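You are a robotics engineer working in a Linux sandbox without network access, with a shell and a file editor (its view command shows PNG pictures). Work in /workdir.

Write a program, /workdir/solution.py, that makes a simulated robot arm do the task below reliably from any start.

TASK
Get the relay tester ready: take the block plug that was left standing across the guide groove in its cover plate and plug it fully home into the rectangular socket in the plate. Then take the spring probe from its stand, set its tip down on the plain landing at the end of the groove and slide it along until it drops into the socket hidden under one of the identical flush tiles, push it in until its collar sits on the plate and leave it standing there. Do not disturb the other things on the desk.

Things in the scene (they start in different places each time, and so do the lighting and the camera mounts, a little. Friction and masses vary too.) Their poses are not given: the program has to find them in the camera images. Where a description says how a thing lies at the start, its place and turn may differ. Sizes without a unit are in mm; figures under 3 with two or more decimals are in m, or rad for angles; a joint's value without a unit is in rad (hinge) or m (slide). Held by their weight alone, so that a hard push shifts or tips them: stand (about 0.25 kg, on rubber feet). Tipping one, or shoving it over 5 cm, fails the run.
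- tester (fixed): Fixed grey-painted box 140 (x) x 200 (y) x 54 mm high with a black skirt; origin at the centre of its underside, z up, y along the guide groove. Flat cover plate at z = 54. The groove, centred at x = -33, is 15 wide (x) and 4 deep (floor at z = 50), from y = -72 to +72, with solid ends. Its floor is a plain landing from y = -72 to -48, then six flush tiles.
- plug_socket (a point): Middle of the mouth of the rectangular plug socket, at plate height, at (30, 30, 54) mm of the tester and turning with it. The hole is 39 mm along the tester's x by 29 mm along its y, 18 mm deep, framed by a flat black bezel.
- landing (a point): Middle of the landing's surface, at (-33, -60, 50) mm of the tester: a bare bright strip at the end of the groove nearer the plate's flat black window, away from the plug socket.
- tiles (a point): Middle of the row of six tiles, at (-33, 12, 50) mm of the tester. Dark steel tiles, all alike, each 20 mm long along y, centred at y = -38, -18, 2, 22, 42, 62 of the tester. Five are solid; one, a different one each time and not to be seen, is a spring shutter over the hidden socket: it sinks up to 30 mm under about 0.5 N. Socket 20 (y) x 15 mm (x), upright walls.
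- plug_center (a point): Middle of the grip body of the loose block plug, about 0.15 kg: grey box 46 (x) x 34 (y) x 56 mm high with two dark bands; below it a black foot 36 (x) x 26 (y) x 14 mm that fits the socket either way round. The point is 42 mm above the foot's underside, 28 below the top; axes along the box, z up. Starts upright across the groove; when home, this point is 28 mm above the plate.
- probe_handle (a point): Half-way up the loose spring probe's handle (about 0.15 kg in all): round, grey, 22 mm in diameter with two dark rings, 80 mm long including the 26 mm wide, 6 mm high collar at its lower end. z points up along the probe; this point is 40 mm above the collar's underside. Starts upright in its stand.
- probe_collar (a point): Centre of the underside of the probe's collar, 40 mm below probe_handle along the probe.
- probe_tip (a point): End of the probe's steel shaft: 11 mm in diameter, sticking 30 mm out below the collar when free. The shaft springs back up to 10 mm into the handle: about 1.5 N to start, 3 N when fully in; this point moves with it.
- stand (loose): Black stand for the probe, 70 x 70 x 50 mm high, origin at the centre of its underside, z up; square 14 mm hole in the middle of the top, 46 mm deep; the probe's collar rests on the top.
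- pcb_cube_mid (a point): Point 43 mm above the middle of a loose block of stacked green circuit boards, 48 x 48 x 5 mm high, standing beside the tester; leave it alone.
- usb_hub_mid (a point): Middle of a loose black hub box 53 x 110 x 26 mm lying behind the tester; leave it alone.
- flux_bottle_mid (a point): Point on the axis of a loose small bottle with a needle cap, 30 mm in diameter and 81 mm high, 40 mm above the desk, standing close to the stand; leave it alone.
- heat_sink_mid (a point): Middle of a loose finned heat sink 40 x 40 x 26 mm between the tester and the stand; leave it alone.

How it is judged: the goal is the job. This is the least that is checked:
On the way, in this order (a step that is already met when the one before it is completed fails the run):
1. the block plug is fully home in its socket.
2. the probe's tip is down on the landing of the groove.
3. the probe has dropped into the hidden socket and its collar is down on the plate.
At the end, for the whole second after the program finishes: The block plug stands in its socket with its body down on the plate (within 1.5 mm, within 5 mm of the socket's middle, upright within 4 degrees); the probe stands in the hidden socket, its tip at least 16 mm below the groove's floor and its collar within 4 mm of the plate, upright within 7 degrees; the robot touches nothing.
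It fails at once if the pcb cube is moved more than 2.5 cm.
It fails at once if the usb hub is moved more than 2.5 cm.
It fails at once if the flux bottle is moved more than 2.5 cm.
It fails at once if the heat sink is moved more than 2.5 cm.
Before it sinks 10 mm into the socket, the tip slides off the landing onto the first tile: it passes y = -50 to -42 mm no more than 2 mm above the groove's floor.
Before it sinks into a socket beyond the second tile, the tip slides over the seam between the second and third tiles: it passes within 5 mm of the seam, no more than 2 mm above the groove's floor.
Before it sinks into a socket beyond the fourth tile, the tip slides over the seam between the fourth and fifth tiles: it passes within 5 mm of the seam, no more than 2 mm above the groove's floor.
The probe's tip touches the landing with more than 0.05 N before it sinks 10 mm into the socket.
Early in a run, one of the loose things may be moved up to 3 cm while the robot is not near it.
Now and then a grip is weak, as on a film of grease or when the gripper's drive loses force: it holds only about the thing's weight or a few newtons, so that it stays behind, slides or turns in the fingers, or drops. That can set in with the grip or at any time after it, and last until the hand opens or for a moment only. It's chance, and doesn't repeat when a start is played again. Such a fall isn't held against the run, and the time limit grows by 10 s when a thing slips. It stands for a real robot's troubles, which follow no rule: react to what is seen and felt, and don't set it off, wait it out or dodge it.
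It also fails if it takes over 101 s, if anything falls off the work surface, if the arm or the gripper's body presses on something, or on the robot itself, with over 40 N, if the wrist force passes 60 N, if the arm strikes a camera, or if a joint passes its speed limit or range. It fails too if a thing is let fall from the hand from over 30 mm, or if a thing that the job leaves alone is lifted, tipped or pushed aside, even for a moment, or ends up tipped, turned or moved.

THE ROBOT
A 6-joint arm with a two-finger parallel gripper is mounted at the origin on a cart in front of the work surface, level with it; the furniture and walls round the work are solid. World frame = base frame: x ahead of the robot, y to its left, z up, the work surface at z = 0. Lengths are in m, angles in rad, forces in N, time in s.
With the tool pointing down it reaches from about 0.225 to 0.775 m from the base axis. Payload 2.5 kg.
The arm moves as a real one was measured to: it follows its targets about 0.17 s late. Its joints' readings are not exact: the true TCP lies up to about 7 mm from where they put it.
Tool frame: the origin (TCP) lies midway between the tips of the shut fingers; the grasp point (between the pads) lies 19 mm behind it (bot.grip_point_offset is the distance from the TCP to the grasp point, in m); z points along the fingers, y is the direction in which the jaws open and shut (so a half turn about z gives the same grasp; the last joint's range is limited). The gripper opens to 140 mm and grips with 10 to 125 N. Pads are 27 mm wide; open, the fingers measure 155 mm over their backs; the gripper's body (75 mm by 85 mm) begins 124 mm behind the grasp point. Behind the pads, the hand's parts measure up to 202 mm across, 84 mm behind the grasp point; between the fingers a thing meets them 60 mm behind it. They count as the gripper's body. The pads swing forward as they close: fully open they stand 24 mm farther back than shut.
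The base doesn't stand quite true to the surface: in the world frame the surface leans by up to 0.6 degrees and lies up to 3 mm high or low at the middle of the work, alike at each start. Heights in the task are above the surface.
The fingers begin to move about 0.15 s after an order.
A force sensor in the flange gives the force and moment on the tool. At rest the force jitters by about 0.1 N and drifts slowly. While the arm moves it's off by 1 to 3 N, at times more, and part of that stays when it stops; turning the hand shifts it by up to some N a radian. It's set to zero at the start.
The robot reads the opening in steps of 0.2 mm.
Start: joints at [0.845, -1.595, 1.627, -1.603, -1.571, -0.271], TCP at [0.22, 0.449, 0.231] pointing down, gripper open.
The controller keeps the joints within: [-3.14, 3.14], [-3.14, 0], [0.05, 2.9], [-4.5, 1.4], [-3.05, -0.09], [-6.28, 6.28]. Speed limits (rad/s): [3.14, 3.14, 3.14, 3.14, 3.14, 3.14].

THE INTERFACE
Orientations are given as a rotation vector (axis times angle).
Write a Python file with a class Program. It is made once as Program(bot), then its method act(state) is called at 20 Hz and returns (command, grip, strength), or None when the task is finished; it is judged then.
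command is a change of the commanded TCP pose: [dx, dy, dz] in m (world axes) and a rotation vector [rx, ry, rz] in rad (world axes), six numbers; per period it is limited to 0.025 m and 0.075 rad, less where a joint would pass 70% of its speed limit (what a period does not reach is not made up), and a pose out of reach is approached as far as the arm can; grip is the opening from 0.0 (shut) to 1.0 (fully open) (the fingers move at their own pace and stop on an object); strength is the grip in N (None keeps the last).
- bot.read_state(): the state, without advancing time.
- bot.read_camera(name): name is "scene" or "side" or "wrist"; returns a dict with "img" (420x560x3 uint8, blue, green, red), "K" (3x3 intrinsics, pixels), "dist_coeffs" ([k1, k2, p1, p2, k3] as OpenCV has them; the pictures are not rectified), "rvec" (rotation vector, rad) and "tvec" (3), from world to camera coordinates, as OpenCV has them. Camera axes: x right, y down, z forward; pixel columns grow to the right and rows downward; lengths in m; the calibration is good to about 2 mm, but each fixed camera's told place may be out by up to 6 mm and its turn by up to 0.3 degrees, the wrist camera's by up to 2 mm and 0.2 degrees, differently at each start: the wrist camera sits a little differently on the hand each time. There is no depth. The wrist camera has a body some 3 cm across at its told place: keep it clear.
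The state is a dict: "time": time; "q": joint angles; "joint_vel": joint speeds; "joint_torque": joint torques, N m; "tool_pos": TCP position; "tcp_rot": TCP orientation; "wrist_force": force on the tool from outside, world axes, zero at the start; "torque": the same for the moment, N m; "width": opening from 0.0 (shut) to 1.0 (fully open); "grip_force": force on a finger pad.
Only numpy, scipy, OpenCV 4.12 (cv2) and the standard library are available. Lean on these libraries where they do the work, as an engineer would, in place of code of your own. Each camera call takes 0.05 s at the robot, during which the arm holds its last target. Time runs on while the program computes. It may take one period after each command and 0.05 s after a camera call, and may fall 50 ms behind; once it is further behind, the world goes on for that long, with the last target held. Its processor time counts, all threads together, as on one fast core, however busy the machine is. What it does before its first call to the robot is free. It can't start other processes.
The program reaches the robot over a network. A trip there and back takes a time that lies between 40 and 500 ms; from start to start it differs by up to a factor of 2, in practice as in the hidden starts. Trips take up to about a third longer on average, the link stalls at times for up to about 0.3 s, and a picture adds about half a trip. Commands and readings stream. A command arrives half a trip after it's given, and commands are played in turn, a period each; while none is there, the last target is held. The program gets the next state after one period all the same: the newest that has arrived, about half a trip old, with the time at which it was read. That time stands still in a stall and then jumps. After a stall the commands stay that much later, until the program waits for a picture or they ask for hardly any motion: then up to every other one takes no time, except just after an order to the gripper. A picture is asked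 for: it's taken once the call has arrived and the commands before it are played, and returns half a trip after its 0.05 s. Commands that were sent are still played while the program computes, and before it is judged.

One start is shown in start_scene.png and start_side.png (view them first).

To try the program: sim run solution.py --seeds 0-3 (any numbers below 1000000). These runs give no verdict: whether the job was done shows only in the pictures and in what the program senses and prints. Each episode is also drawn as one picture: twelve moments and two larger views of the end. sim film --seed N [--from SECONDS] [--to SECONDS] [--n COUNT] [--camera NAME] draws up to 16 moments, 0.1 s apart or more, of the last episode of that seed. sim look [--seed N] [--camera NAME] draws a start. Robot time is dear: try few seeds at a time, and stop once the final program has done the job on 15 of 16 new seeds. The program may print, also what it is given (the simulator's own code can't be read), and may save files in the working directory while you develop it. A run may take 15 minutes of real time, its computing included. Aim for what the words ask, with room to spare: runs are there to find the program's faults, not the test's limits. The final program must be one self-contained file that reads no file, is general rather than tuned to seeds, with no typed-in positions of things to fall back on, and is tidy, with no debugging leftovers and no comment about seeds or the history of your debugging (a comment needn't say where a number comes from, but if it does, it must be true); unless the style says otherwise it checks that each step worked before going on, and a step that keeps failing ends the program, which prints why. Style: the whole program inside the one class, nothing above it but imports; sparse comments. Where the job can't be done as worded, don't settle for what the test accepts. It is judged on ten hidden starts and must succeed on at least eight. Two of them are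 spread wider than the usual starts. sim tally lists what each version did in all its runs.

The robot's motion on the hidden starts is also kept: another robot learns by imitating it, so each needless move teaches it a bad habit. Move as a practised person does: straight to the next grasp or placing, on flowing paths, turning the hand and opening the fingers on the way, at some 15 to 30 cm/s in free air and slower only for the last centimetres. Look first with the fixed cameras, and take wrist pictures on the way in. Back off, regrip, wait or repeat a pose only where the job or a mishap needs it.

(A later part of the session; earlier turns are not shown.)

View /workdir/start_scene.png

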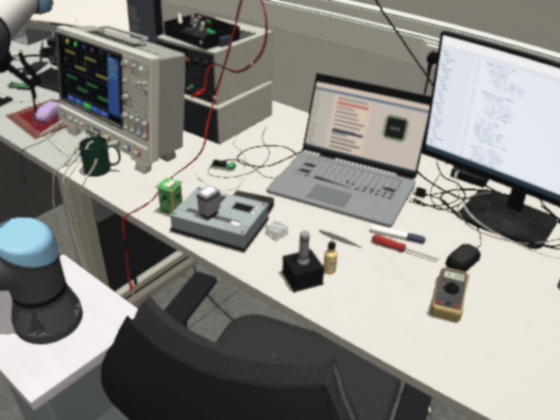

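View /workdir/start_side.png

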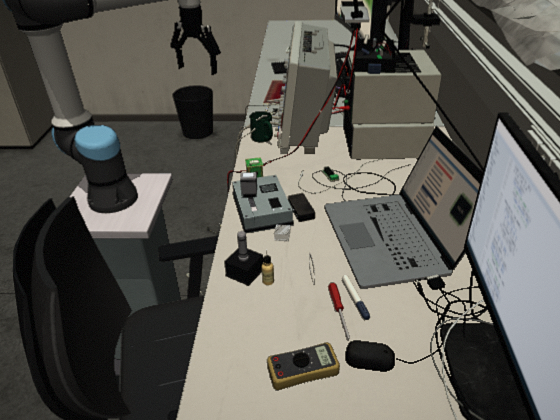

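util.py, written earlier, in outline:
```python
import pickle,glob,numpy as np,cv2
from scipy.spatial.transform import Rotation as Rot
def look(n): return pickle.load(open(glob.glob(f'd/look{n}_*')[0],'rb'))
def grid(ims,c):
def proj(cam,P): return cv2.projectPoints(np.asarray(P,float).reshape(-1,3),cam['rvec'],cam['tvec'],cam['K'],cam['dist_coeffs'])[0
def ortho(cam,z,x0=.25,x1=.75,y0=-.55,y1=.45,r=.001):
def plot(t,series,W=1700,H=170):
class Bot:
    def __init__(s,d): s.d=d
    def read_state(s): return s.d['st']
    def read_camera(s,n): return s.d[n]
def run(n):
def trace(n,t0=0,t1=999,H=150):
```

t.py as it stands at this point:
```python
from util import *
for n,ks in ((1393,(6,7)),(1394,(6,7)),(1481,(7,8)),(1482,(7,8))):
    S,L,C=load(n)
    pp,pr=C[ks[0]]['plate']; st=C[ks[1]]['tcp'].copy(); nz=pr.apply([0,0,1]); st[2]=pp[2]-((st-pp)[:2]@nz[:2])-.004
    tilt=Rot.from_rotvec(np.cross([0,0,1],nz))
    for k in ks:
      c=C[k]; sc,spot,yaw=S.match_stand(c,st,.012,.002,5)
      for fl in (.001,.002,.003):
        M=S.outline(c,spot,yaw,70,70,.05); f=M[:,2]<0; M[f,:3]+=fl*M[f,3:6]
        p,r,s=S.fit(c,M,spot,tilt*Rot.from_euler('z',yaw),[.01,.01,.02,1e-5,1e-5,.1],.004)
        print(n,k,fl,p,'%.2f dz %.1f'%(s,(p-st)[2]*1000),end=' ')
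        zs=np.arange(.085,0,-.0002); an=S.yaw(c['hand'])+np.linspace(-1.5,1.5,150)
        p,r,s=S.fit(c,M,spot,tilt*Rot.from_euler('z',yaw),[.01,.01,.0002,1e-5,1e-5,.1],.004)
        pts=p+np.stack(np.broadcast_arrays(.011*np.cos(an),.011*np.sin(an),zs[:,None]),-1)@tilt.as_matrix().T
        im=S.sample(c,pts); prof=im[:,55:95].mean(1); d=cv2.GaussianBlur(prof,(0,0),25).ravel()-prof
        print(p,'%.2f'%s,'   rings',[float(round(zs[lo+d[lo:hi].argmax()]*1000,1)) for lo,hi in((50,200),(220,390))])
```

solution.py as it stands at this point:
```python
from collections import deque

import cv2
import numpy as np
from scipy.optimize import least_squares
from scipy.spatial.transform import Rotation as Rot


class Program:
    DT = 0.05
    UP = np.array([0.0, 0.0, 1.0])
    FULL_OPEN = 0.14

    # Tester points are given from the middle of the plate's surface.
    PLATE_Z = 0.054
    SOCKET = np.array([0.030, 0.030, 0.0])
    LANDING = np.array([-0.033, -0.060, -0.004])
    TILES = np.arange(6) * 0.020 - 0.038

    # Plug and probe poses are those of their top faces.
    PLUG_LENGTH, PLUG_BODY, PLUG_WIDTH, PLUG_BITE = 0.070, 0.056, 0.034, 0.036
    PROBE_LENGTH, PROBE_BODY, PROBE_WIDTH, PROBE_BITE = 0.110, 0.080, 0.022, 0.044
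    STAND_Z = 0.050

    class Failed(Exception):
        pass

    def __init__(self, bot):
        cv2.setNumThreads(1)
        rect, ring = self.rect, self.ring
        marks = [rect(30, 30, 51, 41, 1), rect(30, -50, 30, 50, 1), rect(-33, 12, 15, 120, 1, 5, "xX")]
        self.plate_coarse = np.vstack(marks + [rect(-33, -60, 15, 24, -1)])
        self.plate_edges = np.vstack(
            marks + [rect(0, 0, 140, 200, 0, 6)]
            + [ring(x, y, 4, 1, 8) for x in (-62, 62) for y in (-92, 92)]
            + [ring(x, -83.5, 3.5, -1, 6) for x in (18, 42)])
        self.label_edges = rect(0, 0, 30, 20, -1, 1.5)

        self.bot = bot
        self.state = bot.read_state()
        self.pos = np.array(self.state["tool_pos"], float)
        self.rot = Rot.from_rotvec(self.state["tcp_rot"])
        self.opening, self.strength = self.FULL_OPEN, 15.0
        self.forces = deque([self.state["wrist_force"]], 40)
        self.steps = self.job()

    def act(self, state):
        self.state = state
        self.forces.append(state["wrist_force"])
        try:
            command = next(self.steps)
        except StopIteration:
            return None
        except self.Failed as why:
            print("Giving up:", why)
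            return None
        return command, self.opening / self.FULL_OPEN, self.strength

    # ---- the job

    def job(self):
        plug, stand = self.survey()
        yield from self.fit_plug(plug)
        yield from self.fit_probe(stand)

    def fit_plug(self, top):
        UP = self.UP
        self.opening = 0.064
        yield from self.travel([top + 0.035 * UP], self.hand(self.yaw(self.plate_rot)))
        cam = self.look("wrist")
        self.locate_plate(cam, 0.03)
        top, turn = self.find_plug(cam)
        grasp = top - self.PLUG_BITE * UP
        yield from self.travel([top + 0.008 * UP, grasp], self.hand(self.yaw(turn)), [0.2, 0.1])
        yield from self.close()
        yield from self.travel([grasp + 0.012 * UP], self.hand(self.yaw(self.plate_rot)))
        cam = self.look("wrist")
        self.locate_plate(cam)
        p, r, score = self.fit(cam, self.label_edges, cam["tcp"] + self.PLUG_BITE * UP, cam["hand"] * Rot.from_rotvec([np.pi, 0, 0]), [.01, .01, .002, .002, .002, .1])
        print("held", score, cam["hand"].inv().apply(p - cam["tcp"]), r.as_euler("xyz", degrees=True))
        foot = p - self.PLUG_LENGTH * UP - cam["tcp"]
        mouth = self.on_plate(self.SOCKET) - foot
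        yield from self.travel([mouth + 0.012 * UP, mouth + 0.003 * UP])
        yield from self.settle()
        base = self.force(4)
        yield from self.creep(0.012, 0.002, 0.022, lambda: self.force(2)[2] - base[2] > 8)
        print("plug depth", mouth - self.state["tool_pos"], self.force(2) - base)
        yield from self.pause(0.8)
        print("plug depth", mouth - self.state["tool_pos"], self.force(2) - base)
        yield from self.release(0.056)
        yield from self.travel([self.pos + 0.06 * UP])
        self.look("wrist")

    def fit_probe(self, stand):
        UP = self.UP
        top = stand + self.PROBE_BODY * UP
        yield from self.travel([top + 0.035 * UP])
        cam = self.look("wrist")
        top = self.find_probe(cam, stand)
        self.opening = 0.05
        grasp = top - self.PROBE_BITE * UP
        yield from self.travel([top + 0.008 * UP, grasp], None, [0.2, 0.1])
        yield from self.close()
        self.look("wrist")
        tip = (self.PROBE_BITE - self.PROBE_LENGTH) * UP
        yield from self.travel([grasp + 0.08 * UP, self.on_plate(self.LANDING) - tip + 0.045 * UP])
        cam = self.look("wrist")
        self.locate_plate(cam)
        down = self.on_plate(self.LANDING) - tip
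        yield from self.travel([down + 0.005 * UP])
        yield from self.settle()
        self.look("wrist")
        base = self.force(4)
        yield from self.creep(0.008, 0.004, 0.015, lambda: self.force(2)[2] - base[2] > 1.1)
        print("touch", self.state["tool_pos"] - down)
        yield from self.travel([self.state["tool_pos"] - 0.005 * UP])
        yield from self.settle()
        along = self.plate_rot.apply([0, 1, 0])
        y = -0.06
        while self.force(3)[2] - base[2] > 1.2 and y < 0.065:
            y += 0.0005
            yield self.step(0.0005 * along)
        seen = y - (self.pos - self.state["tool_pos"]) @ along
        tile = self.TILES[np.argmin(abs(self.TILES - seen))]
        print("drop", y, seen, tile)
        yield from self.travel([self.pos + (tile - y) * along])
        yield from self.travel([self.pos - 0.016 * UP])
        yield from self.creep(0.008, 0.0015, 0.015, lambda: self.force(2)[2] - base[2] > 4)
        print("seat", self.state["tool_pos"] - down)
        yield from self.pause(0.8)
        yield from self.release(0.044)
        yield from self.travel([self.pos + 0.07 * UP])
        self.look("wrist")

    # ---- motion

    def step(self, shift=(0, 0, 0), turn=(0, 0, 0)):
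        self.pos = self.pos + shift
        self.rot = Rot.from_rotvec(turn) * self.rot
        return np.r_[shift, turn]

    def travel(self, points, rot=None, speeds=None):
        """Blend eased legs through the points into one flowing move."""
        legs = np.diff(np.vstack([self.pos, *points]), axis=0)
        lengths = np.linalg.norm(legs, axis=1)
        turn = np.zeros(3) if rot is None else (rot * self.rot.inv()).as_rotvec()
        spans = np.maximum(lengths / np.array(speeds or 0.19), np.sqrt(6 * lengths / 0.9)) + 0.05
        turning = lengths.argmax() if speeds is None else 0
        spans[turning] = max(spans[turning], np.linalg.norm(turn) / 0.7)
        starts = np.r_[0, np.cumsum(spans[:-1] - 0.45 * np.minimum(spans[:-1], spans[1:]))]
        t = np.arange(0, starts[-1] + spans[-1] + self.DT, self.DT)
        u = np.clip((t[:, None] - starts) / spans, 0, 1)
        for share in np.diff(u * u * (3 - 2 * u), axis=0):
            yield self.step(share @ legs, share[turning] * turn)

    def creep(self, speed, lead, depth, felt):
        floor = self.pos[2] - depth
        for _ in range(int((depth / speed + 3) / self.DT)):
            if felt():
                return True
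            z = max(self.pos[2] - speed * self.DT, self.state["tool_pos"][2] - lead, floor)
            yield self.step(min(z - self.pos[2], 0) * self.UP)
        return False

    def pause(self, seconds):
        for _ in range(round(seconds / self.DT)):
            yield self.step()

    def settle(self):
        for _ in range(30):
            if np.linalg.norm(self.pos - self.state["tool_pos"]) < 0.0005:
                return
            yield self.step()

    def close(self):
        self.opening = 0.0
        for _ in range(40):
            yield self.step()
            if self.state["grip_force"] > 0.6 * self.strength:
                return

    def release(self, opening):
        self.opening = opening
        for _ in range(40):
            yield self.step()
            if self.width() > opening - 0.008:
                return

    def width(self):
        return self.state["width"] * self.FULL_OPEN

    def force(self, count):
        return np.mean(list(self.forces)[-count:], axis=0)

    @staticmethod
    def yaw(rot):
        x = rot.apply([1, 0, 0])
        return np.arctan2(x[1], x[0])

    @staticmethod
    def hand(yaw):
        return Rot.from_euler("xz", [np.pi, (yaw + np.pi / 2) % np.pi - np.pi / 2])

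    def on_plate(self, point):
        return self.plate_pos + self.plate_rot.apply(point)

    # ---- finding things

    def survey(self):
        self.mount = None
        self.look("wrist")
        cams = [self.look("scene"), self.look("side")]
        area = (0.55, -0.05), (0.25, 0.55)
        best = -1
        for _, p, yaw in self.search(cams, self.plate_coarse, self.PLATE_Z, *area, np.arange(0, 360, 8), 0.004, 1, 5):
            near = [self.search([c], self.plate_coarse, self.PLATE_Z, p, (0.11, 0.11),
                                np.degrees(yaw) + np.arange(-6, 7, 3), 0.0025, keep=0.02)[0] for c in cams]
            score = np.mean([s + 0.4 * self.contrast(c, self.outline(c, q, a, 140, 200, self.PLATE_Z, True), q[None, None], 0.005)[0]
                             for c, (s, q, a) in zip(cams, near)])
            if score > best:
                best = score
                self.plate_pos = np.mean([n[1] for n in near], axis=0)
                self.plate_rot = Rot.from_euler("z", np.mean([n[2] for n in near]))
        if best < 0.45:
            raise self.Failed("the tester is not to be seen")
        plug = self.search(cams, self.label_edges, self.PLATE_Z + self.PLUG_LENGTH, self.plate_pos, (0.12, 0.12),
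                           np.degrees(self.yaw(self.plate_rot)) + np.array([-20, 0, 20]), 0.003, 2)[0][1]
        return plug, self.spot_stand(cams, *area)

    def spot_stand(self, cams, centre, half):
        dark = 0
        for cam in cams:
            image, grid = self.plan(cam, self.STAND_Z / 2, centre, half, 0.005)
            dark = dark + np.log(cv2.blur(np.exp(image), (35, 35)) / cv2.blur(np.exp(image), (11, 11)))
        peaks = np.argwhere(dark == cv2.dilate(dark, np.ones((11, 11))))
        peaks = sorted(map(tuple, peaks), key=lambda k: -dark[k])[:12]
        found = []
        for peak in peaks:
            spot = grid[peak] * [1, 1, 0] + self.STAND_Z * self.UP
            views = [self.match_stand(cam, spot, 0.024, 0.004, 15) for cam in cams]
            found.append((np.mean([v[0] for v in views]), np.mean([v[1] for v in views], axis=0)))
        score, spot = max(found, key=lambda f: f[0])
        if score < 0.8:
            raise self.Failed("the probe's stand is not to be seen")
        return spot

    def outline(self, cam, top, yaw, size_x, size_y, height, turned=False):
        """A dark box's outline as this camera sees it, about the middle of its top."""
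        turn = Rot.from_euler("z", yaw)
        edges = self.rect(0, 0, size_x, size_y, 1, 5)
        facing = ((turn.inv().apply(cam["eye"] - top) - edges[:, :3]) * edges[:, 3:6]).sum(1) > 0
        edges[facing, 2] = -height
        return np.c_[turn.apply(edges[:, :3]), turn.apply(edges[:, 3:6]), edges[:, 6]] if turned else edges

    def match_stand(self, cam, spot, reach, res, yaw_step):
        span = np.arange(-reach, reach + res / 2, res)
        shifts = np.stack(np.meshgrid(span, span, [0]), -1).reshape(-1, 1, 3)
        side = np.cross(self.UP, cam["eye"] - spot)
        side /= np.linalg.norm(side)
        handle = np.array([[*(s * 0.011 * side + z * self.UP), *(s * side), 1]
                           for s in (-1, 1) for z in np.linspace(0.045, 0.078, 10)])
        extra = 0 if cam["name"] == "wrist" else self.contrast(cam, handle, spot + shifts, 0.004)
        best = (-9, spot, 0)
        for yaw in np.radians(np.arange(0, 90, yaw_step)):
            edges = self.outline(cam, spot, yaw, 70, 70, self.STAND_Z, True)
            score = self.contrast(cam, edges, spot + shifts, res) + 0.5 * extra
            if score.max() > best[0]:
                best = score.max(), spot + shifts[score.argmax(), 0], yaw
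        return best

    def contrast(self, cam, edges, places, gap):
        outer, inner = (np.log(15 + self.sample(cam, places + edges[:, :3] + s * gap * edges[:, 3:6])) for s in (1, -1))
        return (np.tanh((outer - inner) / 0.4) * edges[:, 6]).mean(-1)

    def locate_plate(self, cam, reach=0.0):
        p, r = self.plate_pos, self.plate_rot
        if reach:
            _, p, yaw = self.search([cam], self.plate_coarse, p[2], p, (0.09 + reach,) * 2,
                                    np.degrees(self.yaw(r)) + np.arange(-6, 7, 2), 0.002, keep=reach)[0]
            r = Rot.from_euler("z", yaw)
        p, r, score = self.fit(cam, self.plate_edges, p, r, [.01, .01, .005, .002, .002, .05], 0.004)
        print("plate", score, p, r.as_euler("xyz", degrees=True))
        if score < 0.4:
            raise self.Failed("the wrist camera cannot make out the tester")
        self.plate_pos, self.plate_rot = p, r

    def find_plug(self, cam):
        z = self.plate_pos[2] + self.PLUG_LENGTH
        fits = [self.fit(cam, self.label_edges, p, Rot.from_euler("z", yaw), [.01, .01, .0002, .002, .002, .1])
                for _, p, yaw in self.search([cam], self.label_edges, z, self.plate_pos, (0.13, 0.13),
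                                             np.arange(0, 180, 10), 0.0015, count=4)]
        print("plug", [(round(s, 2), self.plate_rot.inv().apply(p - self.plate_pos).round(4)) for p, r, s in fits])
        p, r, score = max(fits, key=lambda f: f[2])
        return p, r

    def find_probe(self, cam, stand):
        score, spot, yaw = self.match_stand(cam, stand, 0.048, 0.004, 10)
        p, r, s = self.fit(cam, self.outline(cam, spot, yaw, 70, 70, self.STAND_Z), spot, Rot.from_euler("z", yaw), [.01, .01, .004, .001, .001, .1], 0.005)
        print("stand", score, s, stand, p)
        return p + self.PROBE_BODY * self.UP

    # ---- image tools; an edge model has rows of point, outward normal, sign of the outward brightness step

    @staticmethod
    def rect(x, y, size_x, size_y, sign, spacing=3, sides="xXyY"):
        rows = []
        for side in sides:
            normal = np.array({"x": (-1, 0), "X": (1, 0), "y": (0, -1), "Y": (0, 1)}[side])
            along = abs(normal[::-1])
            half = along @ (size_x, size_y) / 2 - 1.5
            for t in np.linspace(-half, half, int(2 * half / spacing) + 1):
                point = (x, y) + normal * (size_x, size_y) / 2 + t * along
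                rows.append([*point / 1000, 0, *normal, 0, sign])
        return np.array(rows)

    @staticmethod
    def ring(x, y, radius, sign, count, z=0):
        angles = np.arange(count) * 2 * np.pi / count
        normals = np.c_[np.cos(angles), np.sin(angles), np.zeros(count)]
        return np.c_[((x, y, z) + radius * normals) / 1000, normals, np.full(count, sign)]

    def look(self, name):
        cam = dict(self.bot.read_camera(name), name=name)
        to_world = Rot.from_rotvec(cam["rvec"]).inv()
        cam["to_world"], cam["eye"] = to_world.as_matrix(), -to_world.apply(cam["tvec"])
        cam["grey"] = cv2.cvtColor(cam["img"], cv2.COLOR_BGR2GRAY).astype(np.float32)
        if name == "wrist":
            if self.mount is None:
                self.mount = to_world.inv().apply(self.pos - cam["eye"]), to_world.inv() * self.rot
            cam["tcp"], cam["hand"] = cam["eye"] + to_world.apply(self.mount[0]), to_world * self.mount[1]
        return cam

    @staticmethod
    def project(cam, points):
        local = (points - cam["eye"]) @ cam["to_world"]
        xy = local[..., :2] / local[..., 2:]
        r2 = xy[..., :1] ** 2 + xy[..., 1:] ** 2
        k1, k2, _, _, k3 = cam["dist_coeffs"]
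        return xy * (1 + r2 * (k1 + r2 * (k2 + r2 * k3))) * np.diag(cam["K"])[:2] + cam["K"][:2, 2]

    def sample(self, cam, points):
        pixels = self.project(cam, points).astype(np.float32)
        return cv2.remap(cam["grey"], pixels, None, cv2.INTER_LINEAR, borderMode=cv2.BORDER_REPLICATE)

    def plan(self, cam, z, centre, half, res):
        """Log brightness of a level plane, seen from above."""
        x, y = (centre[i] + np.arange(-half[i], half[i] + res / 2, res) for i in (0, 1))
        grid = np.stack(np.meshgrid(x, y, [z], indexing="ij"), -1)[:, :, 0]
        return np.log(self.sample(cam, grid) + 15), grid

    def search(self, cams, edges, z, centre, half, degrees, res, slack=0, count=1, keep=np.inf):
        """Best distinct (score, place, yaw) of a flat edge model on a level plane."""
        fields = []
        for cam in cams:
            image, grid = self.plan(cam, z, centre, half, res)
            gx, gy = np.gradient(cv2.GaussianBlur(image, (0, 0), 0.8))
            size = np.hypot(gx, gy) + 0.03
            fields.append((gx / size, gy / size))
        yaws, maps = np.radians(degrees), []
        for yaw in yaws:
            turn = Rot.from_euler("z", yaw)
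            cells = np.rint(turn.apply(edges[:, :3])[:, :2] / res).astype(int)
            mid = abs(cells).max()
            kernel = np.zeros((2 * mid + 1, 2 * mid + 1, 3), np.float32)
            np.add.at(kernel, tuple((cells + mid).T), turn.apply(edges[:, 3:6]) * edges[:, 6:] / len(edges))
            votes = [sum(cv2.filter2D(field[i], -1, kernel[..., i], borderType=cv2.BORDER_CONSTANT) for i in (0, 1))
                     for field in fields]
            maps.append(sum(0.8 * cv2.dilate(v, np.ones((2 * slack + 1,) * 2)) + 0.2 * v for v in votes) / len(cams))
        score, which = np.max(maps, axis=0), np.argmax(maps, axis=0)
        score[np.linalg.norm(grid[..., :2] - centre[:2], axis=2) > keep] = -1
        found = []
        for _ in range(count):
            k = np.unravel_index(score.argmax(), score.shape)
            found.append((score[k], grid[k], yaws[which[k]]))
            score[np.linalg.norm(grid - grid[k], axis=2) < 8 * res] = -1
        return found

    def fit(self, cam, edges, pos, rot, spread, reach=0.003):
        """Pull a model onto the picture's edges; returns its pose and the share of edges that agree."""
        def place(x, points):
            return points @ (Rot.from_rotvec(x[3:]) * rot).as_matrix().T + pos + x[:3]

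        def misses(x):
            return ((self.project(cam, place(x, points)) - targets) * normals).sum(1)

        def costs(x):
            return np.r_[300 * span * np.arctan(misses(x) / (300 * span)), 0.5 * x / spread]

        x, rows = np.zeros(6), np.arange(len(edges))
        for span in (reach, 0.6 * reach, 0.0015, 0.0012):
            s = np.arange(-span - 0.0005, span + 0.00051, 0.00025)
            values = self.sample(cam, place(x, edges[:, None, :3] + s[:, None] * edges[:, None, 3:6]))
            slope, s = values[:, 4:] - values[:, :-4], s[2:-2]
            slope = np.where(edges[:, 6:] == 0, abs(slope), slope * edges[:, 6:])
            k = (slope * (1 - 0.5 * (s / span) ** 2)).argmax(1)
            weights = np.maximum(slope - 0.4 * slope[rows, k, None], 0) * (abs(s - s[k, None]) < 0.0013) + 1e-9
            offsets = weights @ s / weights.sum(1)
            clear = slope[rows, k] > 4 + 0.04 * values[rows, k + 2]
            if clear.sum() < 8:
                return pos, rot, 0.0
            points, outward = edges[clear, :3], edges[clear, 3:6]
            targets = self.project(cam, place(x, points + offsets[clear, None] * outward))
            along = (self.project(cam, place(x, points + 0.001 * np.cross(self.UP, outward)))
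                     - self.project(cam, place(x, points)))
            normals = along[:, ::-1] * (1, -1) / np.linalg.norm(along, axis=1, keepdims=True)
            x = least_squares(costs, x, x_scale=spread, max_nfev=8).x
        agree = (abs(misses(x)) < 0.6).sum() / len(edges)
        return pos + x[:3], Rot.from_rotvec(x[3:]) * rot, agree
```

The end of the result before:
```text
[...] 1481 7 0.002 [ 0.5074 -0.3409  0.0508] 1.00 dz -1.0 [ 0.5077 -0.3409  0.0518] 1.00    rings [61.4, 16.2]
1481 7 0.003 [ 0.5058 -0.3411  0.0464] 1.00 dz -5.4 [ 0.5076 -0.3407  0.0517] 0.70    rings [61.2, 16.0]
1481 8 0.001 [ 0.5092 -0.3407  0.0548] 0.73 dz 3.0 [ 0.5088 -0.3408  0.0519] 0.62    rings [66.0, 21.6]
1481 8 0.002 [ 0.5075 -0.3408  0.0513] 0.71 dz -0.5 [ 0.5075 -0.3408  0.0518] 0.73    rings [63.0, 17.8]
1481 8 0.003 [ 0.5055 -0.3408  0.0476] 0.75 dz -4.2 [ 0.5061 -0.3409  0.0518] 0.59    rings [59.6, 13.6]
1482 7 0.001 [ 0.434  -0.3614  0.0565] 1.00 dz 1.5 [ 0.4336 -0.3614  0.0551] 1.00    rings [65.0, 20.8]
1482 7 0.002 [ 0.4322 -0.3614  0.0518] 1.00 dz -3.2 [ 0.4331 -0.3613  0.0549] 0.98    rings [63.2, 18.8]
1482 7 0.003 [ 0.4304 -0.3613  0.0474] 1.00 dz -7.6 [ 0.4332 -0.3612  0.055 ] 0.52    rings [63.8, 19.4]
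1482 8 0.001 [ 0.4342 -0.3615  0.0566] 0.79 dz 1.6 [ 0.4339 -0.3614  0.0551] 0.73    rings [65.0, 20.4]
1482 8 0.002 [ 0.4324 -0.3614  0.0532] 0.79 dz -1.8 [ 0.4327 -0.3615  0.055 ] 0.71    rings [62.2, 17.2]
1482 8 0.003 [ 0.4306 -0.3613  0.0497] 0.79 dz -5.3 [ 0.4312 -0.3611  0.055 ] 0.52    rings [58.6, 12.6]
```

```bash
cd /workdir; python3 - <<'E'
s=open('solution.py').read()
tools=s[s.index('    # ---- image tools'):]
head='''from collections import deque

import cv2
import numpy as np
from scipy.optimize import least_squares
from scipy.spatial.transform import Rotation as Rot


class Program:
    """Plugs the block plug into the relay tester, then finds the hidden socket with the probe."""

    DT = 0.05
    X, Y, Z = np.eye(3)
    FLIP = Rot.from_rotvec([np.pi, 0, 0])
    FULL_OPEN, OPEN = 0.140, 0.060
    # A light grip lets a held thing give way before the wrist is overloaded.
    STRENGTH = 10.0

    # Tester points count from the middle of the plate's surface.
    PLATE_Z = 0.054
    SOCKET = np.array([0.030, 0.030, 0.0])
    LANDING = np.array([-0.033, -0.060, -0.004])
    TILES = np.arange(6) * 0.020 - 0.038
    STAND_Z = 0.050

    # A plug or probe pose is that of its top face; the bite is how far the fingertips reach below it.
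    PLUG_LENGTH, PLUG_BODY, PLUG_WIDTH, PLUG_BITE = 0.070, 0.056, 0.034, 0.036
    PROBE_LENGTH, PROBE_BODY, PROBE_WIDTH, PROBE_BITE = 0.110, 0.080, 0.022, 0.046
    SPRING_PRESS = 0.006

    class Failed(Exception):
        pass

    def __init__(self, bot):
        cv2.setNumThreads(1)
        rect, ring = self.rect, self.ring
        marks = [rect(30, 30, 51, 41, 1), rect(30, -50, 30, 50, 1), rect(-33, 12, 15, 120, 1, 5, "xX")]
        self.plate_coarse = np.vstack(marks + [rect(-33, -60, 15, 24, -1)])
        self.plate_edges = np.vstack(
            marks + [rect(0, 0, 140, 200, 0, 6)]
            + [ring(x, y, 4, 1, 8) for x in (-62, 62) for y in (-92, 92)]
            + [ring(x, -83.5, 3.5, -1, 6) for x in (18, 42)])
        self.label_edges = rect(0, 0, 30, 20, -1, 1.5)
        rings = np.vstack([ring(0, 0, 11, 1, 30, z) for z in (-16, -61)])
        self.probe_rings = rings[rings[:, 3] > 0.4]

        self.bot = bot
        self.state = bot.read_state()
        self.pos = np.array(self.state["tool_pos"], float)
        self.rot = Rot.from_rotvec(self.state["tcp_rot"])
        self.opening = self.FULL_OPEN
        self.forces = deque([self.state["wrist_force"]], 40)
        self.mount = self.plate_pos = self.plate_rot = self.held = None
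        self.jaw_offset = 0.0
        self.steps = self.job()

    def act(self, state):
        if state["time"] > self.state["time"]:
            self.forces.append(state["wrist_force"])
        self.state = state
        try:
            command = next(self.steps)
        except StopIteration:
            return None
        except self.Failed as why:
            print("Giving up:", why)
            return None
        return command, self.opening / self.FULL_OPEN, self.STRENGTH

    def job(self):
        plug, stand = self.survey()
        yield from self.fit_plug(plug)
        yield from self.fit_probe(stand)
        print("Done: the plug is home and the probe stands in the hidden socket.")

    # ---- the plug

    def fit_plug(self, top):
        self.opening = self.OPEN
        yield from self.travel([top + 0.035 * self.Z], self.hand_for(self.plate_rot))
        for attempt in range(12):
            cam = self.look("wrist")
            self.locate_plate(cam, first=attempt == 0)
            firm = self.holding(self.PLUG_WIDTH) and self.check_held_plug(cam)
            top, turn = self.held_pose(cam["tcp"], cam["hand"]) if firm else self.find_plug(cam)
            print("plug", self.state["time"], firm, self.in_plate(top).round(4), (self.plate_rot.inv() * turn).as_euler("xyz", degrees=True).round(1))
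            if self.plug_home(top, turn):
                yield from self.release()
                return
            if firm:
                yield from self.insert_plug()
            elif self.holding(self.PLUG_WIDTH):
                print("The plug has slipped; taking a new grip.")
                yield from self.stand_plug(cam, top, turn)
            else:
                yield from self.grasp(top, turn, self.PLUG_BITE)
                yield from self.travel([self.pos + 0.012 * self.up()])
        raise self.Failed("the plug would not go home")

    def plug_home(self, top, turn):
        off = self.in_plate(top) - self.SOCKET - self.PLUG_BODY * self.Z
        return np.hypot(*off[:2]) < 0.004 and off[2] < 0.0012 and self.lean(turn) < 0.05

    def insert_plug(self):
        up, free = self.up(), self.push()
        foot = self.held_point(self.PLUG_LENGTH)
        rot = self.hand_for(self.plate_rot * self.held[1].inv() * self.FLIP)
        mouth = self.on_plate(self.SOCKET) - rot.apply(foot)
        rise = (mouth - self.pos) @ up + 0.005
        way = [self.pos + rise * up] if rise > 0 else []
        yield from self.travel(way + [mouth + 0.008 * up, mouth + 0.001 * up], rot)
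        home = mouth - (self.PLUG_LENGTH - self.PLUG_BODY) * up
        felt = yield from self.press(home, lambda: self.push() > free + 4, 0.0007)
        print("insert", felt, (self.state["tool_pos"] - home) @ up, self.push() - free)
        if (self.state["tool_pos"] - home) @ up > 0.003:
            yield from self.travel([self.state["tool_pos"] + 0.001 * up])

    def stand_plug(self, cam, top, turn):
        """Set a plug that has moved in the fingers upright on the plate and let go of it."""
        self.hold(top, turn, cam["tcp"], cam["hand"])
        free = self.push()
        foot = self.in_plate(top - self.PLUG_LENGTH * turn.apply(self.Z))
        if foot[2] > 0.004 and np.hypot(*(foot - self.SOCKET)[:2]) < 0.045:
            foot[0] = self.LANDING[0]
        rot = self.hand_for(self.upright(turn) * self.held[1].inv() * self.FLIP)
        offset = rot.apply(self.held_point(self.PLUG_LENGTH))
        yield from self.travel([self.on_plate(foot) - offset], rot)
        if foot[2] > 0.002:
            yield from self.press(self.on_plate(foot * [1, 1, 0]) - offset, lambda: self.push() > free + 2.5, 0.001)
        yield from self.release()
        yield from self.pause(0.2)

    # ---- the probe

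    def fit_probe(self, stand):
        up = self.up()
        stand = self.on_plate(self.in_plate(stand) * [1, 1, 0] + (self.STAND_Z - self.PLATE_Z) * self.Z)
        yield from self.fetch_probe(stand)
        yield from self.land_probe()
        yield from self.find_socket()
        yield from self.release(0.046)
        yield from self.travel([self.pos + 0.07 * up])
        cam = self.look("wrist")
        self.locate_plate(cam)
        tile = self.nearest_tile(self.in_plate(self.pos)[1])
        seated = self.on_plate([self.LANDING[0], tile, self.PROBE_BODY])
        top, turn, score = self.match_probe(cam, seated, self.rot * self.FLIP, (0.003, 0.005, 0, 0.03))
        print("final", score, self.in_plate(top), self.lean(turn))
        if score < 0.3:
            raise self.Failed("the probe does not stand in the socket")

    def fetch_probe(self, stand):
        """Take the probe from its stand and bring it over the landing."""
        up, rot = self.up(), self.hand_for(self.plate_rot)
        way = [self.pos + 0.07 * up]
        for _ in range(4):
            yield from self.travel(way + [stand + (self.PROBE_BODY + 0.035) * up], rot)
            cam = self.look("wrist")
            stand = self.find_stand(cam, stand)
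            top, turn = stand + self.PROBE_BODY * up, rot * self.FLIP
            seen = self.match_probe(cam, top, turn, (0.002, 0.002, 0, 0))
            print("in stand", seen[2], seen[0] - top)
            if seen[2] < 0.25:
                raise self.Failed("the probe is not in its stand")
            yield from self.grasp(top, turn, self.PROBE_BITE)
            if self.holding(self.PROBE_WIDTH):
                above = self.on_plate(self.LANDING + 0.045 * self.Z) - rot.apply(self.held_point(self.PROBE_LENGTH))
                yield from self.travel([self.pos + 0.1 * up, above], stop=lambda: not self.holding(self.PROBE_WIDTH))
                if self.check_held_probe():
                    return
            print("The probe has slipped; going back for it.")
            way = [self.pos + 0.07 * up] if self.holding(self.PROBE_WIDTH) else []
            yield from self.release()
        raise self.Failed("the probe keeps slipping out of the fingers")

    def land_probe(self):
        """Touch the landing and press the spring half in."""
        up = self.up()
        for _ in range(4):
            rot = self.hand_for(self.plate_rot * self.held[1].inv() * self.FLIP)
            down = self.on_plate(self.LANDING) - rot.apply(self.held_point(self.PROBE_LENGTH))
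            yield from self.travel([down + 0.006 * up], rot)
            felt = yield from self.press(down, lambda: self.touched(down), 0.005, 0.005, 0.011)
            early = (self.state["tool_pos"] - down) @ up + 0.0008
            print("touch", felt, early)
            if felt and abs(early) < 0.0035:
                self.free = np.median(list(self.forces)[-9:-3], axis=0)
                self.held = self.held[0] + early * self.Z, self.held[1]
                yield from self.travel([down + (early - self.SPRING_PRESS) * up])
                return
            yield from self.travel([down + (max(early, 0) + 0.012) * up])
            if not self.check_held_probe():
                raise self.Failed("the probe has fallen")
        raise self.Failed("the probe's tip would not come down on the landing")

    def touched(self, down):
        recent = np.array(self.forces)[-9:] @ self.up()
        near = (self.state["tool_pos"] - down) @ self.up() < 0.006
        return recent[-2:].min() - np.median(recent[:-2]) > (0.9 if near else 3.0)

    def find_socket(self):
        for _ in range(8):
            tile = yield from self.slide()
            if tile is not None and (yield from self.seat_probe(tile)):
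                return
            raise self.Failed("no socket")

    def slide(self):
        """Slide along the groove; returns the tile at which the spring's push vanished, if it did."""
        along, speed, levels = self.plate_rot.apply(self.Y), 0.0, deque(maxlen=20)
        for _ in range(600):
            aimed, seen = self.tip(self.pos), self.tip(self.state["tool_pos"])
            force = self.force(2) - self.free
            level = np.median(levels) if len(levels) > 4 else 1.9
            if force @ self.up() < level - 1.0 and seen[1] > self.TILES[0] - 0.008:
                print("drop", seen, aimed[1], level, force)
                return self.nearest_tile(seen[1])
            ahead = self.TILES[self.TILES - 0.001 > seen[1]]
            if abs(force @ along) > 4 or not len(ahead) or abs(self.width() - self.PROBE_WIDTH) > 0.003:
                print("stop", seen, force, self.width())
                return None
            levels.append(force @ self.up())
            # Readings come late: never aim past where the tip would meet an untried socket's far wall.
            speed = np.clip((ahead[0] + 0.0035 - aimed[1]) / 0.1, 0, min(speed + 0.003, 0.015))
            yield self.step(speed * self.DT * along)

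    def seat_probe(self, tile):
        up = self.up()
        over = self.pos + (tile - self.tip(self.pos)[1]) * self.plate_rot.apply(self.Y)
        home = over - (self.tip(over)[2] + self.PROBE_LENGTH - self.PROBE_BODY) * up
        yield from self.travel([over - 0.002 * up])
        felt = yield from self.press(home, lambda: self.push() > self.free @ up + 4, 0.0007, speed=0.02)
        print("seat", felt, (self.state["tool_pos"] - home) @ up)
        return felt and (self.state["tool_pos"] - home) @ up < 0.003

    def nearest_tile(self, y):
        return self.TILES[np.argmin(abs(self.TILES - y))]

    def tip(self, tcp):
        return self.in_plate(tcp + self.rot.apply(self.held_point(self.PROBE_LENGTH)))

    # ---- the hand

    def grasp(self, top, turn, bite):
        rot = self.hand_for(turn)
        axis = turn.apply(self.Z)
        goal = top - bite * axis - self.jaw_offset * rot.apply(self.Y)
        away = self.pos - goal
        way = [goal + (bite + 0.006) * axis]
        if away @ axis < bite:
            around = np.linalg.norm(np.cross(away, axis)) < 0.008 and self.opening > 0
            way = [] if around else [self.pos + (bite + 0.02 - away @ axis) * self.up()] + way
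        self.opening = self.OPEN
        yield from self.travel(way + [goal], rot, last_speed=0.09)
        self.opening = 0.0
        for _ in range(50):
            yield self.step()
            if self.state["grip_force"] > 0.5 * self.STRENGTH or self.width() < 0.01:
                break
        self.hold(top, rot * self.FLIP, goal, rot)

    def release(self, opening=OPEN):
        self.opening, self.held = opening, None
        for _ in range(50):
            if self.width() > opening - 0.015:
                return
            yield self.step()

    def hold(self, top, turn, tcp, hand):
        self.held = hand.inv().apply(top - tcp), hand.inv() * turn

    def held_pose(self, tcp, hand):
        return tcp + hand.apply(self.held[0]), hand * self.held[1]

    def held_point(self, depth):
        return self.held[0] - depth * self.held[1].apply(self.Z)

    def holding(self, size):
        return self.held is not None and abs(self.width() - size) < 0.008

    def width(self):
        return self.state["width"] * self.FULL_OPEN

    def force(self, count):
        return np.mean(list(self.forces)[-count:], axis=0)

    def push(self):
        return self.force(2) @ self.up()

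    # ---- motion

    def step(self, shift=(0, 0, 0), turn=(0, 0, 0)):
        self.pos = self.pos + shift
        self.rot = Rot.from_rotvec(turn) * self.rot
        return np.r_[shift, turn]

    def travel(self, points, rot=None, last_speed=0.19, stop=None):
        """Blend eased legs through the points into one flowing move."""
        legs = np.diff(np.vstack([self.pos, *points]), axis=0)
        lengths = np.linalg.norm(legs, axis=1)
        spans = np.maximum(lengths / np.r_[[0.19] * (len(legs) - 1), last_speed], np.sqrt(lengths / 0.14)) + self.DT
        turn = np.zeros(3) if rot is None else (rot * self.rot.inv()).as_rotvec()
        turning = np.linalg.norm(legs[:, :2], axis=1).argmax()
        spans[turning] = max(spans[turning], np.linalg.norm(turn) / 0.7)
        starts = np.r_[0, np.cumsum(spans[:-1] - 0.4 * np.minimum(spans[:-1], spans[1:]))]
        times = np.arange(0, starts[-1] + spans[-1] + self.DT, self.DT)
        u = np.clip((times[:, None] - starts) / spans, 0, 1)
        for share in np.diff(u * u * (3 - 2 * u), axis=0):
            if stop and stop():
                for fade in (0.8, 0.6, 0.4, 0.2):
                    yield self.step(fade * share @ legs)
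                return
            yield self.step(share @ legs, share[turning] * turn)

    def press(self, expected, felt, lead, beyond=0.003, speed=0.013):
        """Go down until felt(), aiming no more than lead past where contact is due."""
        up = self.up()
        for _ in range(200):
            if felt():
                return True
            seen, aimed = (self.state["tool_pos"] - expected) @ up, (self.pos - expected) @ up
            if seen < -beyond:
                break
            limit = max(seen - 0.5 * speed, min(seen, 0) - lead, -beyond - 0.001)
            yield self.step(-np.clip(0.6 * (aimed - limit), 0, speed * self.DT) * up)
        return False

    def pause(self, seconds):
        for _ in range(round(seconds / self.DT)):
            yield self.step()

    # ---- frames

    def up(self):
        return self.plate_rot.apply(self.Z)

    def on_plate(self, point):
        return self.plate_pos + self.plate_rot.apply(point)

    def in_plate(self, point):
        return self.plate_rot.inv().apply(point - self.plate_pos)

    def lean(self, turn):
        return np.arccos(min(turn.apply(self.Z) @ self.up(), 1))

    def upright(self, turn):
        return Rot.align_vectors(self.up(), turn.apply(self.Z))[0] * turn

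    def yaw(self, turn):
        x, y, _ = turn.apply(self.X)
        return np.arctan2(y, x)

    def hand_for(self, turn):
        """The hand coming down a thing's axis, with its camera on the side away from the base."""
        return turn * Rot.from_euler("z", np.pi * (turn.apply(self.X)[0] < 0)) * self.FLIP

    # ---- finding things with the fixed cameras

    def survey(self):
        self.look("wrist")
        cams = [self.look("scene"), self.look("side")]
        in_reach = (0.55, -0.05), (0.25, 0.60)
        self.spot_tester(cams, *in_reach)
        degrees = np.degrees(self.yaw(self.plate_rot)) + np.array([-20, 0, 20])
        _, plug, _ = self.search(cams, self.label_edges, self.PLATE_Z + self.PLUG_LENGTH, self.plate_pos,
                                 (0.12, 0.12), degrees, 0.003, slack=2, keep=0.1)[0]
        return plug, self.spot_stand(cams, *in_reach)

    def spot_tester(self, cams, centre, half):
        found = []
        for _, spot, yaw in self.search(cams, self.plate_coarse, self.PLATE_Z, centre, half,
                                        np.arange(0, 360, 8), 0.004, slack=1, count=5):
            views = []
            for cam in cams:
                score, p, a = self.search([cam], self.plate_coarse, self.PLATE_Z, spot, (0.11, 0.11),
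                                          np.degrees(yaw) + np.arange(-6, 7, 3), 0.0025, keep=0.02)[0]
                box = self.turned(self.outline(cam, p, a, 140, 200, self.PLATE_Z), a)
                views.append([score + 0.4 * self.contrast(cam, box, p[None, None], 0.005)[0], a, *p])
            found.append(np.mean(views, axis=0))
        best = max(found, key=lambda f: f[0])
        if best[0] < 0.45:
            raise self.Failed("the tester is not to be seen")
        self.plate_rot, self.plate_pos = Rot.from_euler("z", best[1]), best[2:]

    def spot_stand(self, cams, centre, half):
        dark = 0
        for cam in cams:
            image, grid = self.plan(cam, self.STAND_Z / 2, centre, half, 0.005)
            dark = dark + np.log(cv2.blur(image, (35, 35)) / cv2.blur(image, (11, 11)))
        peaks = map(tuple, np.argwhere(dark == cv2.dilate(dark, np.ones((11, 11)))))
        found = []
        for peak in sorted(peaks, key=lambda k: -dark[k])[:12]:
            views = [self.match_stand(cam, grid[peak] + self.STAND_Z / 2 * self.Z, 0.024, 15, 0.5) for cam in cams]
            found.append((np.mean([v[0] for v in views]), np.mean([v[1] for v in views], axis=0)))
        score, spot = max(found, key=lambda f: f[0])
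        if score < 0.8:
            raise self.Failed("the probe's stand is not to be seen")
        return spot

    def match_stand(self, cam, spot, reach, yaw_step, handle_weight):
        span = np.arange(-reach, reach + 0.002, 0.004)
        places = spot + np.stack(np.meshgrid(span, span, [0]), -1).reshape(-1, 1, 3)
        side = np.cross(self.Z, cam["eye"] - spot)
        side /= np.linalg.norm(side)
        handle = np.array([[*(s * 0.011 * side + z * self.Z), *(s * side), 1]
                           for s in (-1, 1) for z in np.linspace(0.045, 0.078, 10)])
        bonus = handle_weight * self.contrast(cam, handle, places, 0.004)
        found = []
        for yaw in np.radians(np.arange(0, 90, yaw_step)):
            score = bonus + self.contrast(cam, self.turned(self.stand_outline(cam, spot, yaw), yaw), places, 0.004)
            found.append((score.max(), places[score.argmax(), 0], yaw))
        return max(found, key=lambda f: f[0])

    def stand_outline(self, cam, spot, yaw):
        return self.outline(cam, spot, yaw, 70, 70, self.STAND_Z, skirt=0.0015)

    def outline(self, cam, top, yaw, size_x, size_y, height, skirt=0.0):
        """A dark box's outline as this camera sees it, about the middle of its top."""
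        edges = self.rect(0, 0, size_x, size_y, 1, 5)
        eye = Rot.from_euler("z", -yaw).apply(cam["eye"] - top)
        facing = ((eye - edges[:, :3]) * edges[:, 3:6]).sum(1) > 0
        edges[facing, :3] += skirt * edges[facing, 3:6] - height * self.Z
        return edges

    # ---- measuring with the wrist camera

    def locate_plate(self, cam, first=False):
        pos, rot, tilt = self.plate_pos, self.plate_rot, 0.002
        if first:
            _, pos, yaw = self.search([cam], self.plate_coarse, pos[2], pos, (0.12, 0.12),
                                      np.degrees(self.yaw(rot)) + np.arange(-6, 7, 2), 0.002, keep=0.03)[0]
            rot, tilt = Rot.from_euler("z", yaw), 0.015
        pos, rot, score = self.fit(cam, self.plate_edges, pos, rot, [0.01, 0.01, 0.005, tilt, tilt, 0.05], 0.004)
        print("plate", round(score, 2), pos.round(4), rot.as_euler("xyz", degrees=True).round(2))
        if score > 0.35:
            self.plate_pos, self.plate_rot = pos, rot
        elif first:
            raise self.Failed("the wrist camera cannot make out the tester")

    def find_plug(self, cam):
        """The plug's pose from the white label on its top."""
        found = []
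        for height in (self.PLUG_LENGTH, self.PLUG_BODY):
            for _, pos, yaw in self.search([cam], self.label_edges, self.plate_pos[2] + height, self.plate_pos,
                                           (0.12, 0.12), np.arange(-90, 90, 10), 0.0015, count=3):
                turn = self.upright(Rot.from_euler("z", yaw))
                pos = pos - (self.in_plate(pos)[2] - height) * self.up()
                pos, turn, score = self.fit(cam, self.label_edges, pos, turn, [0.01, 0.01, 1e-4, 1e-4, 1e-4, 0.1])
                free = self.fit(cam, self.label_edges, pos, turn, [0.01, 0.01, 0.02, 0.15, 0.15, 0.1], 0.004)
                if self.plain_rim(cam, *free[:2]):
                    resting = score > 0.75 and abs(free[0][2] - pos[2]) < 0.005 and self.lean(free[1]) < 0.1
                    if resting and height == self.PLUG_LENGTH and free[2] > 0.85:
                        return pos, turn
                    found.append((pos, turn, free[2] + 0.1) if resting else free)
        pos, turn, score = max(found, key=lambda f: f[2], default=(0, 0, 0))
        if score < 0.7:
            raise self.Failed("the plug is not to be seen upright")
        return pos, turn

    def plain_rim(self, cam, pos, turn):
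        """Tells the label, with its wide grey rim, from the socket's floor inside the narrow bezel."""
        near, far = (self.sample(cam, pos + turn.apply(self.label_edges[:, :3] + d * self.label_edges[:, 3:6])[None])
                     for d in (0.002, 0.0055))
        return np.median((far + 5) / (near + 5)) < 1.2

    def check_held_plug(self, cam):
        """Refine the plug's place in the hand; False if it has moved there."""
        top, turn = self.held_pose(cam["tcp"], cam["hand"])
        pos, turn, score = self.fit(cam, self.label_edges, top, turn, [0.003, 0.003, 3e-4, 1e-3, 1e-3, 0.05], 0.004)
        moved = cam["hand"].inv().apply(pos - top)
        print("held", round(score, 2), moved.round(4))
        if score < 0.7 or abs(moved[0]) > 0.0013 or abs(moved[2]) > 0.0015:
            return False
        self.hold(pos, turn, cam["tcp"], cam["hand"])
        self.jaw_offset = self.held[0][1]
        return True

    def find_stand(self, cam, near):
        _, spot, yaw = self.match_stand(cam, near, 0.052, 10, 0)
        pos, _, score = self.fit(cam, self.stand_outline(cam, spot, yaw), spot, self.upright(Rot.from_euler("z", yaw)),
                                 [0.01, 0.01, 0.001, 1e-4, 1e-4, 0.1], 0.005)
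        print("stand", round(score, 2), pos.round(4), (pos - near).round(4))
        if score < 0.4:
            raise self.Failed("the wrist camera cannot make out the stand")
        return pos

    def check_held_probe(self):
        """Measure the plate and how the probe sits in the hand; False if it isn't there."""
        if not self.holding(self.PROBE_WIDTH):
            return False
        cam = self.look("wrist")
        self.locate_plate(cam)
        before = self.held_pose(cam["tcp"], cam["hand"])
        top, turn, score = self.match_probe(cam, *before, (0, 0.001, 0.003, 0.02))
        if score < 0.4:
            top, turn, score = self.match_probe(cam, *before, (0, 0.001, 0.045, 0.35))
        self.hold(top, turn, cam["tcp"], cam["hand"])
        print("probe", round(score, 2), cam["hand"].inv().apply(top - before[0]).round(4), (before[1].inv() * turn).as_euler("xyz", degrees=True).round(2))
        return score > 0.3

    def match_probe(self, cam, top, turn, ranges):
        """Best pose by the handle's dark rings, over shifts along its axes and a swing about the jaws' axis."""
        pivot = -0.023 * self.Z
        best, steps = np.zeros(4), np.array([0.0007, 0.001, 0.0015, 0.015])
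        free = np.array(ranges) > 0
        for reach, step in ((ranges, steps), (steps * free, steps / 4)):
            axes = [b + np.arange(-round(r / s), round(r / s) + 1) * s for b, r, s in zip(best, reach, step)]
            poses = np.stack(np.meshgrid(*axes), -1).reshape(-1, 4)
            swings = Rot.from_rotvec(poses[:, 3:] * self.Y).as_matrix().transpose(0, 2, 1)
            inner, line, outer = (
                np.log(15 + self.sample(cam, top + (pivot + (poses[:, None, :3] - pivot + self.probe_rings[:, :3]
                                                             + d * self.probe_rings[:, 3:6]) @ swings) @ turn.as_matrix().T))
                for d in (-0.0012, 0, 0.0012))
            scores = np.tanh((np.minimum(inner, outer) - line) / 0.2).mean(1)
            best = poses[scores.argmax()]
        swing = Rot.from_rotvec(best[3] * self.Y)
        return top + turn.apply(pivot + swing.apply(best[:3] - pivot)), turn * swing, scores.max()

'''
tools=tools.replace('''        """Log brightness of a level plane, seen from above."""''','''        """Brightness of a level plane, seen from above."""''').replace("return np.log(self.sample(cam, grid) + 15), grid","return self.sample(cam, grid) + 15, grid").replace("cv2.GaussianBlur(image, (0, 0), 0.8)","cv2.GaussianBlur(np.log(image), (0, 0), 0.8)").replace("self.UP","self.Z")
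tools=tools.replace('''    def look(self''','''    @staticmethod
    def turned(edges, yaw):
        turn = Rot.from_euler("z", yaw)
        return np.c_[turn.apply(edges[:, :3]), turn.apply(edges[:, 3:6]), edges[:, 6]]

    def look(self''').replace('''    def plan(self''','''    def contrast(self, cam, edges, places, gap):
        outer, inner = (np.log(15 + self.sample(cam, places + edges[:, :3] + d * edges[:, 3:6])) for d in (gap, -gap))
        return (np.tanh((outer - inner) / 0.4) * edges[:, 6]).mean(-1)

    def plan(self''')
open('solution.py','w').write(head+tools)
E
cat > t.py <<'E'
from util import *; import time
for n,kp,ks in ((1393,(3,4,5),(6,7,8,9,10)),(1394,(3,4,5),(6,7,8,9,10)),(1481,(3,4,5,6),(7,8,9,10,12)),(1482,(3,4,5,6),(7,8,9,10,12))):
    S,L,C=load(n); print('=====',n)
    S.plate_pos,S.plate_rot=C[3]['plate']
    for k in kp:
        t=time.time(); S.locate_plate(C[k],k==3)
        try: p,r=S.find_plug(C[k]); print('  plug',S.in_plate(p),(S.plate_rot.inv()*r).as_euler('xyz',degrees=True),S.plug_home(p,r),time.time()-t)
        except S.Failed as e: print(e)
    st=S.on_plate(S.in_plate(C[ks[0]]['tcp'])*[1,1,0]-.004*S.Z); st=S.find_stand(C[ks[0]],st); top=st+.08*S.up(); turn=S.upright(C[ks[0]]['hand']*S.FLIP)
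    for k in ks[:2]:
        r=S.match_probe(C[k],top,turn,(.002,.002,0,0)); print('  instand',r[2],r[0]-top)
    top=r[0]
    for k in ks[2:4]:
        S.hold(top,turn,C[ks[1]]['tcp'],C[ks[1]]['hand']); S.state=dict(S.state,width=.022/.14); S.bot.d['wrist']=C[k]; t=time.time(); S.check_held_probe(); print(time.time()-t)
        t=time.time(); r=S.match_probe(C[k],*S.held_pose(C[k]['tcp'],C[k]['hand']),(0,.001,.045,.35)); print('   wide',r[2],r[0]-S.held_pose(C[k]['tcp'],C[k]['hand'])[0],time.time()-t)
    c=C[ks[4]]; S.locate_plate(c); tile=S.nearest_tile(S.in_plate(c['tcp'])[1]); r=S.match_probe(c,S.on_plate([-.033,tile,.08]),turn,(.003,.005,0,.03)); print('  final',r[2],S.in_plate(r[0]),np.degrees(S.lean(r[1])))
E
python3 t.py
```

```text
===== 1393
plate 0.74 [0.4661 0.002  0.0564] [-0.06 -0.96  6.24]
  plug [-0.0319  0.0488  0.07  ] [ -0.0931  -0.009  -11.807 ] False 0.16559624671936035
plate 0.69 [0.4658 0.002  0.0564] [-0.12 -1.01  6.22]
  plug [-0.0327  0.0468  0.0764] [ 0.2091  2.4888 -4.4698] False 0.30515265464782715
plate 0.68 [0.466  0.002  0.0558] [-0.19 -1.03  6.11]
  plug [0.0315 0.0303 0.056 ] [-0.0656  0.0146  0.2233] True 0.3052999973297119
stand 1.0 [ 0.5108 -0.261   0.0538] [ 0.0021 -0.0073  0.0008]
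  instand 0.5479335 [-0.0002  0.0002 -0.    ]
  instand 0.6195825 [-0.0001 -0.001   0.    ]
plate 0.8 [0.4651 0.0011 0.0555] [-0.22 -1.03  6.18]
probe 0.67 [-0.0001  0.0002  0.    ] [ 0.   -0.21 -0.  ]
0.029162168502807617
   wide 0.66658634 [0. 0. 0.] 0.0648190975189209
plate 0.78 [0.4652 0.0011 0.0557] [-0.35 -0.99  6.19]
probe 0.67 [-0.0003  0.0003  0.0004] [ 0.   -0.86 -0.  ]
0.029855728149414062
   wide 0.66718614 [0. 0. 0.] 0.059561729431152344
plate 0.72 [0.4661 0.0022 0.0564] [-0.33 -0.99  6.15]
  final 0.66780704 [-0.0353  0.059   0.08  ] 0.13933012765749822
===== 1394
plate 0.89 [ 0.4932 -0.0535  0.0558] [ -0.45  -1.06 -13.89]
  plug [-0.0329  0.0357  0.07  ] [ 0.0577 -0.019  -3.0789] False 0.1608443260192871
plate 0.84 [ 0.4929 -0.0529  0.0561] [ -0.44  -1.11 -13.77]
  plug [-0.0328  0.0334  0.0765] [-0.4606  0.5728 -1.1161] False 0.32538414001464844
plate 0.78 [ 0.4931 -0.0529  0.0561] [ -0.45  -1.14 -13.89]
  plug [0.0316 0.0295 0.056 ] [-0.0667  0.0295  0.4977] True 0.30959153175354004
stand 0.91 [ 0.5105 -0.3467  0.0545] [-0.0002 -0.0152 -0.0013]
  instand 0.63998884 [-0.0001  0.0003 -0.    ]
  instand 0.68915325 [-0.0008 -0.0019  0.    ]
plate 0.78 [ 0.4925 -0.0537  0.0559] [ -0.47  -1.08 -13.85]
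probe 0.7 [-0.0001 -0.      0.    ] [-0.   -0.21 -0.  ]
0.024440765380859375
   wide 0.7016458 [0. 0. 0.] 0.0543215274810791
plate 0.82 [ 0.4925 -0.0538  0.0552] [ -0.45  -1.08 -13.85]
probe 0.65 [-0.0001 -0.      0.    ] [-0.   -0.21 -0.  ]
0.024028301239013672
   wide 0.6523974 [0. 0. 0.] 0.05233931541442871
plate 0.82 [ 0.4927 -0.0534  0.056 ] [ -0.45  -1.11 -13.83]
  final 0.71105075 [-0.0328 -0.0003  0.08  ] 0.4681285102016855
===== 1481
plate 0.81 [0.5293 0.0555 0.056 ] [-0.13 -0.89  6.74]
  plug [-0.0334  0.0494  0.07  ] [-0.031   0.0114 11.1612] False 0.1266789436340332
plate 0.76 [0.5291 0.0556 0.0555] [-0.16 -0.95  6.82]
  plug [-0.0321  0.0472  0.07  ] [ 0.0187 -0.0044  4.3303] False 0.11017417907714844
plate 0.66 [0.529  0.0555 0.0545] [-0.28 -1.02  6.67]
  plug [0.0352 0.0302 0.07  ] [-0.0446  0.0139  0.7827] False 0.10191011428833008
plate 0.72 [0.5291 0.0554 0.0547] [-0.31 -1.07  6.66]
the plug is not to be seen upright
stand 1.0 [ 0.5082 -0.3408  0.0524] [ 0.005  -0.0088  0.0009]
  instand 0.5497844 [-0.0001  0.0007 -0.    ]
  instand 0.5474632 [ 0.     -0.0015  0.    ]
plate 0.81 [0.5289 0.0545 0.0544] [-0.37 -1.05  6.76]
probe 0.62 [0. 0. 0.] [0. 0. 0.]
0.0266110897064209
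   wide 0.6165985 [0. 0. 0.] 0.055376291275024414
plate 0.77 [0.5288 0.0546 0.0546] [-0.45 -1.06  6.72]
probe 0.55 [-0.0003 -0.      0.    ] [ 0.   -0.64 -0.  ]
0.026894807815551758
   wide 0.55433697 [0. 0. 0.] 0.05029034614562988
plate 0.77 [0.5289 0.0547 0.0548] [-0.51 -1.06  6.73]
  final 0.585099 [-0.0356 -0.0405  0.08  ] 0.4840974201073646
===== 1482
plate 0.78 [ 0.466  -0.0376  0.0562] [-0.77 -0.9   3.17]
  plug [-0.0322 -0.0254  0.07  ] [-0.063   0.0452 -6.9173] False 0.1536874771118164
plate 0.73 [ 0.4659 -0.0374  0.0563] [-0.72 -0.92  3.15]
  plug [-0.0322 -0.0272  0.0794] [ 1.1884  0.9658 -1.4236] False 0.30845212936401367
plate 0.54 [ 0.466  -0.0369  0.0558] [-0.66 -0.88  3.11]
  plug [0.0315 0.0288 0.056 ] [ 0.051  -0.0364  0.1581] True 0.30301880836486816
plate 0.55 [ 0.4663 -0.0369  0.0563] [-0.62 -0.85  3.06]
  plug [0.0313 0.0291 0.056 ] [ 0.0438 -0.0303 -0.152 ] True 0.30576515197753906
stand 1.0 [ 0.4333 -0.3614  0.0549] [ 0.0013 -0.0048 -0.0001]
  instand 0.5962915 [-0.0002  0.0005 -0.    ]
  instand 0.60077083 [ 0.0001 -0.0015  0.    ]
plate 0.79 [ 0.4657 -0.0379  0.056 ] [-0.65 -0.84  3.07]
probe 0.62 [0. 0. 0.] [0. 0. 0.]
0.03015923500061035
   wide 0.6150609 [0. 0. 0.] 0.04731941223144531
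plate 0.69 [ 0.4658 -0.0379  0.0563] [-0.71 -0.84  3.09]
probe 0.57 [-0.0003 -0.      0.    ] [-0.   -0.64  0.  ]
0.029363393783569336
   wide 0.5674618 [0. 0. 0.] 0.04446005821228027
plate 0.72 [ 0.4659 -0.0377  0.0563] [-0.72 -0.86  3.11]
  final 0.7897957 [-0.0354 -0.0403  0.08  ] 0.22173738387319258
```

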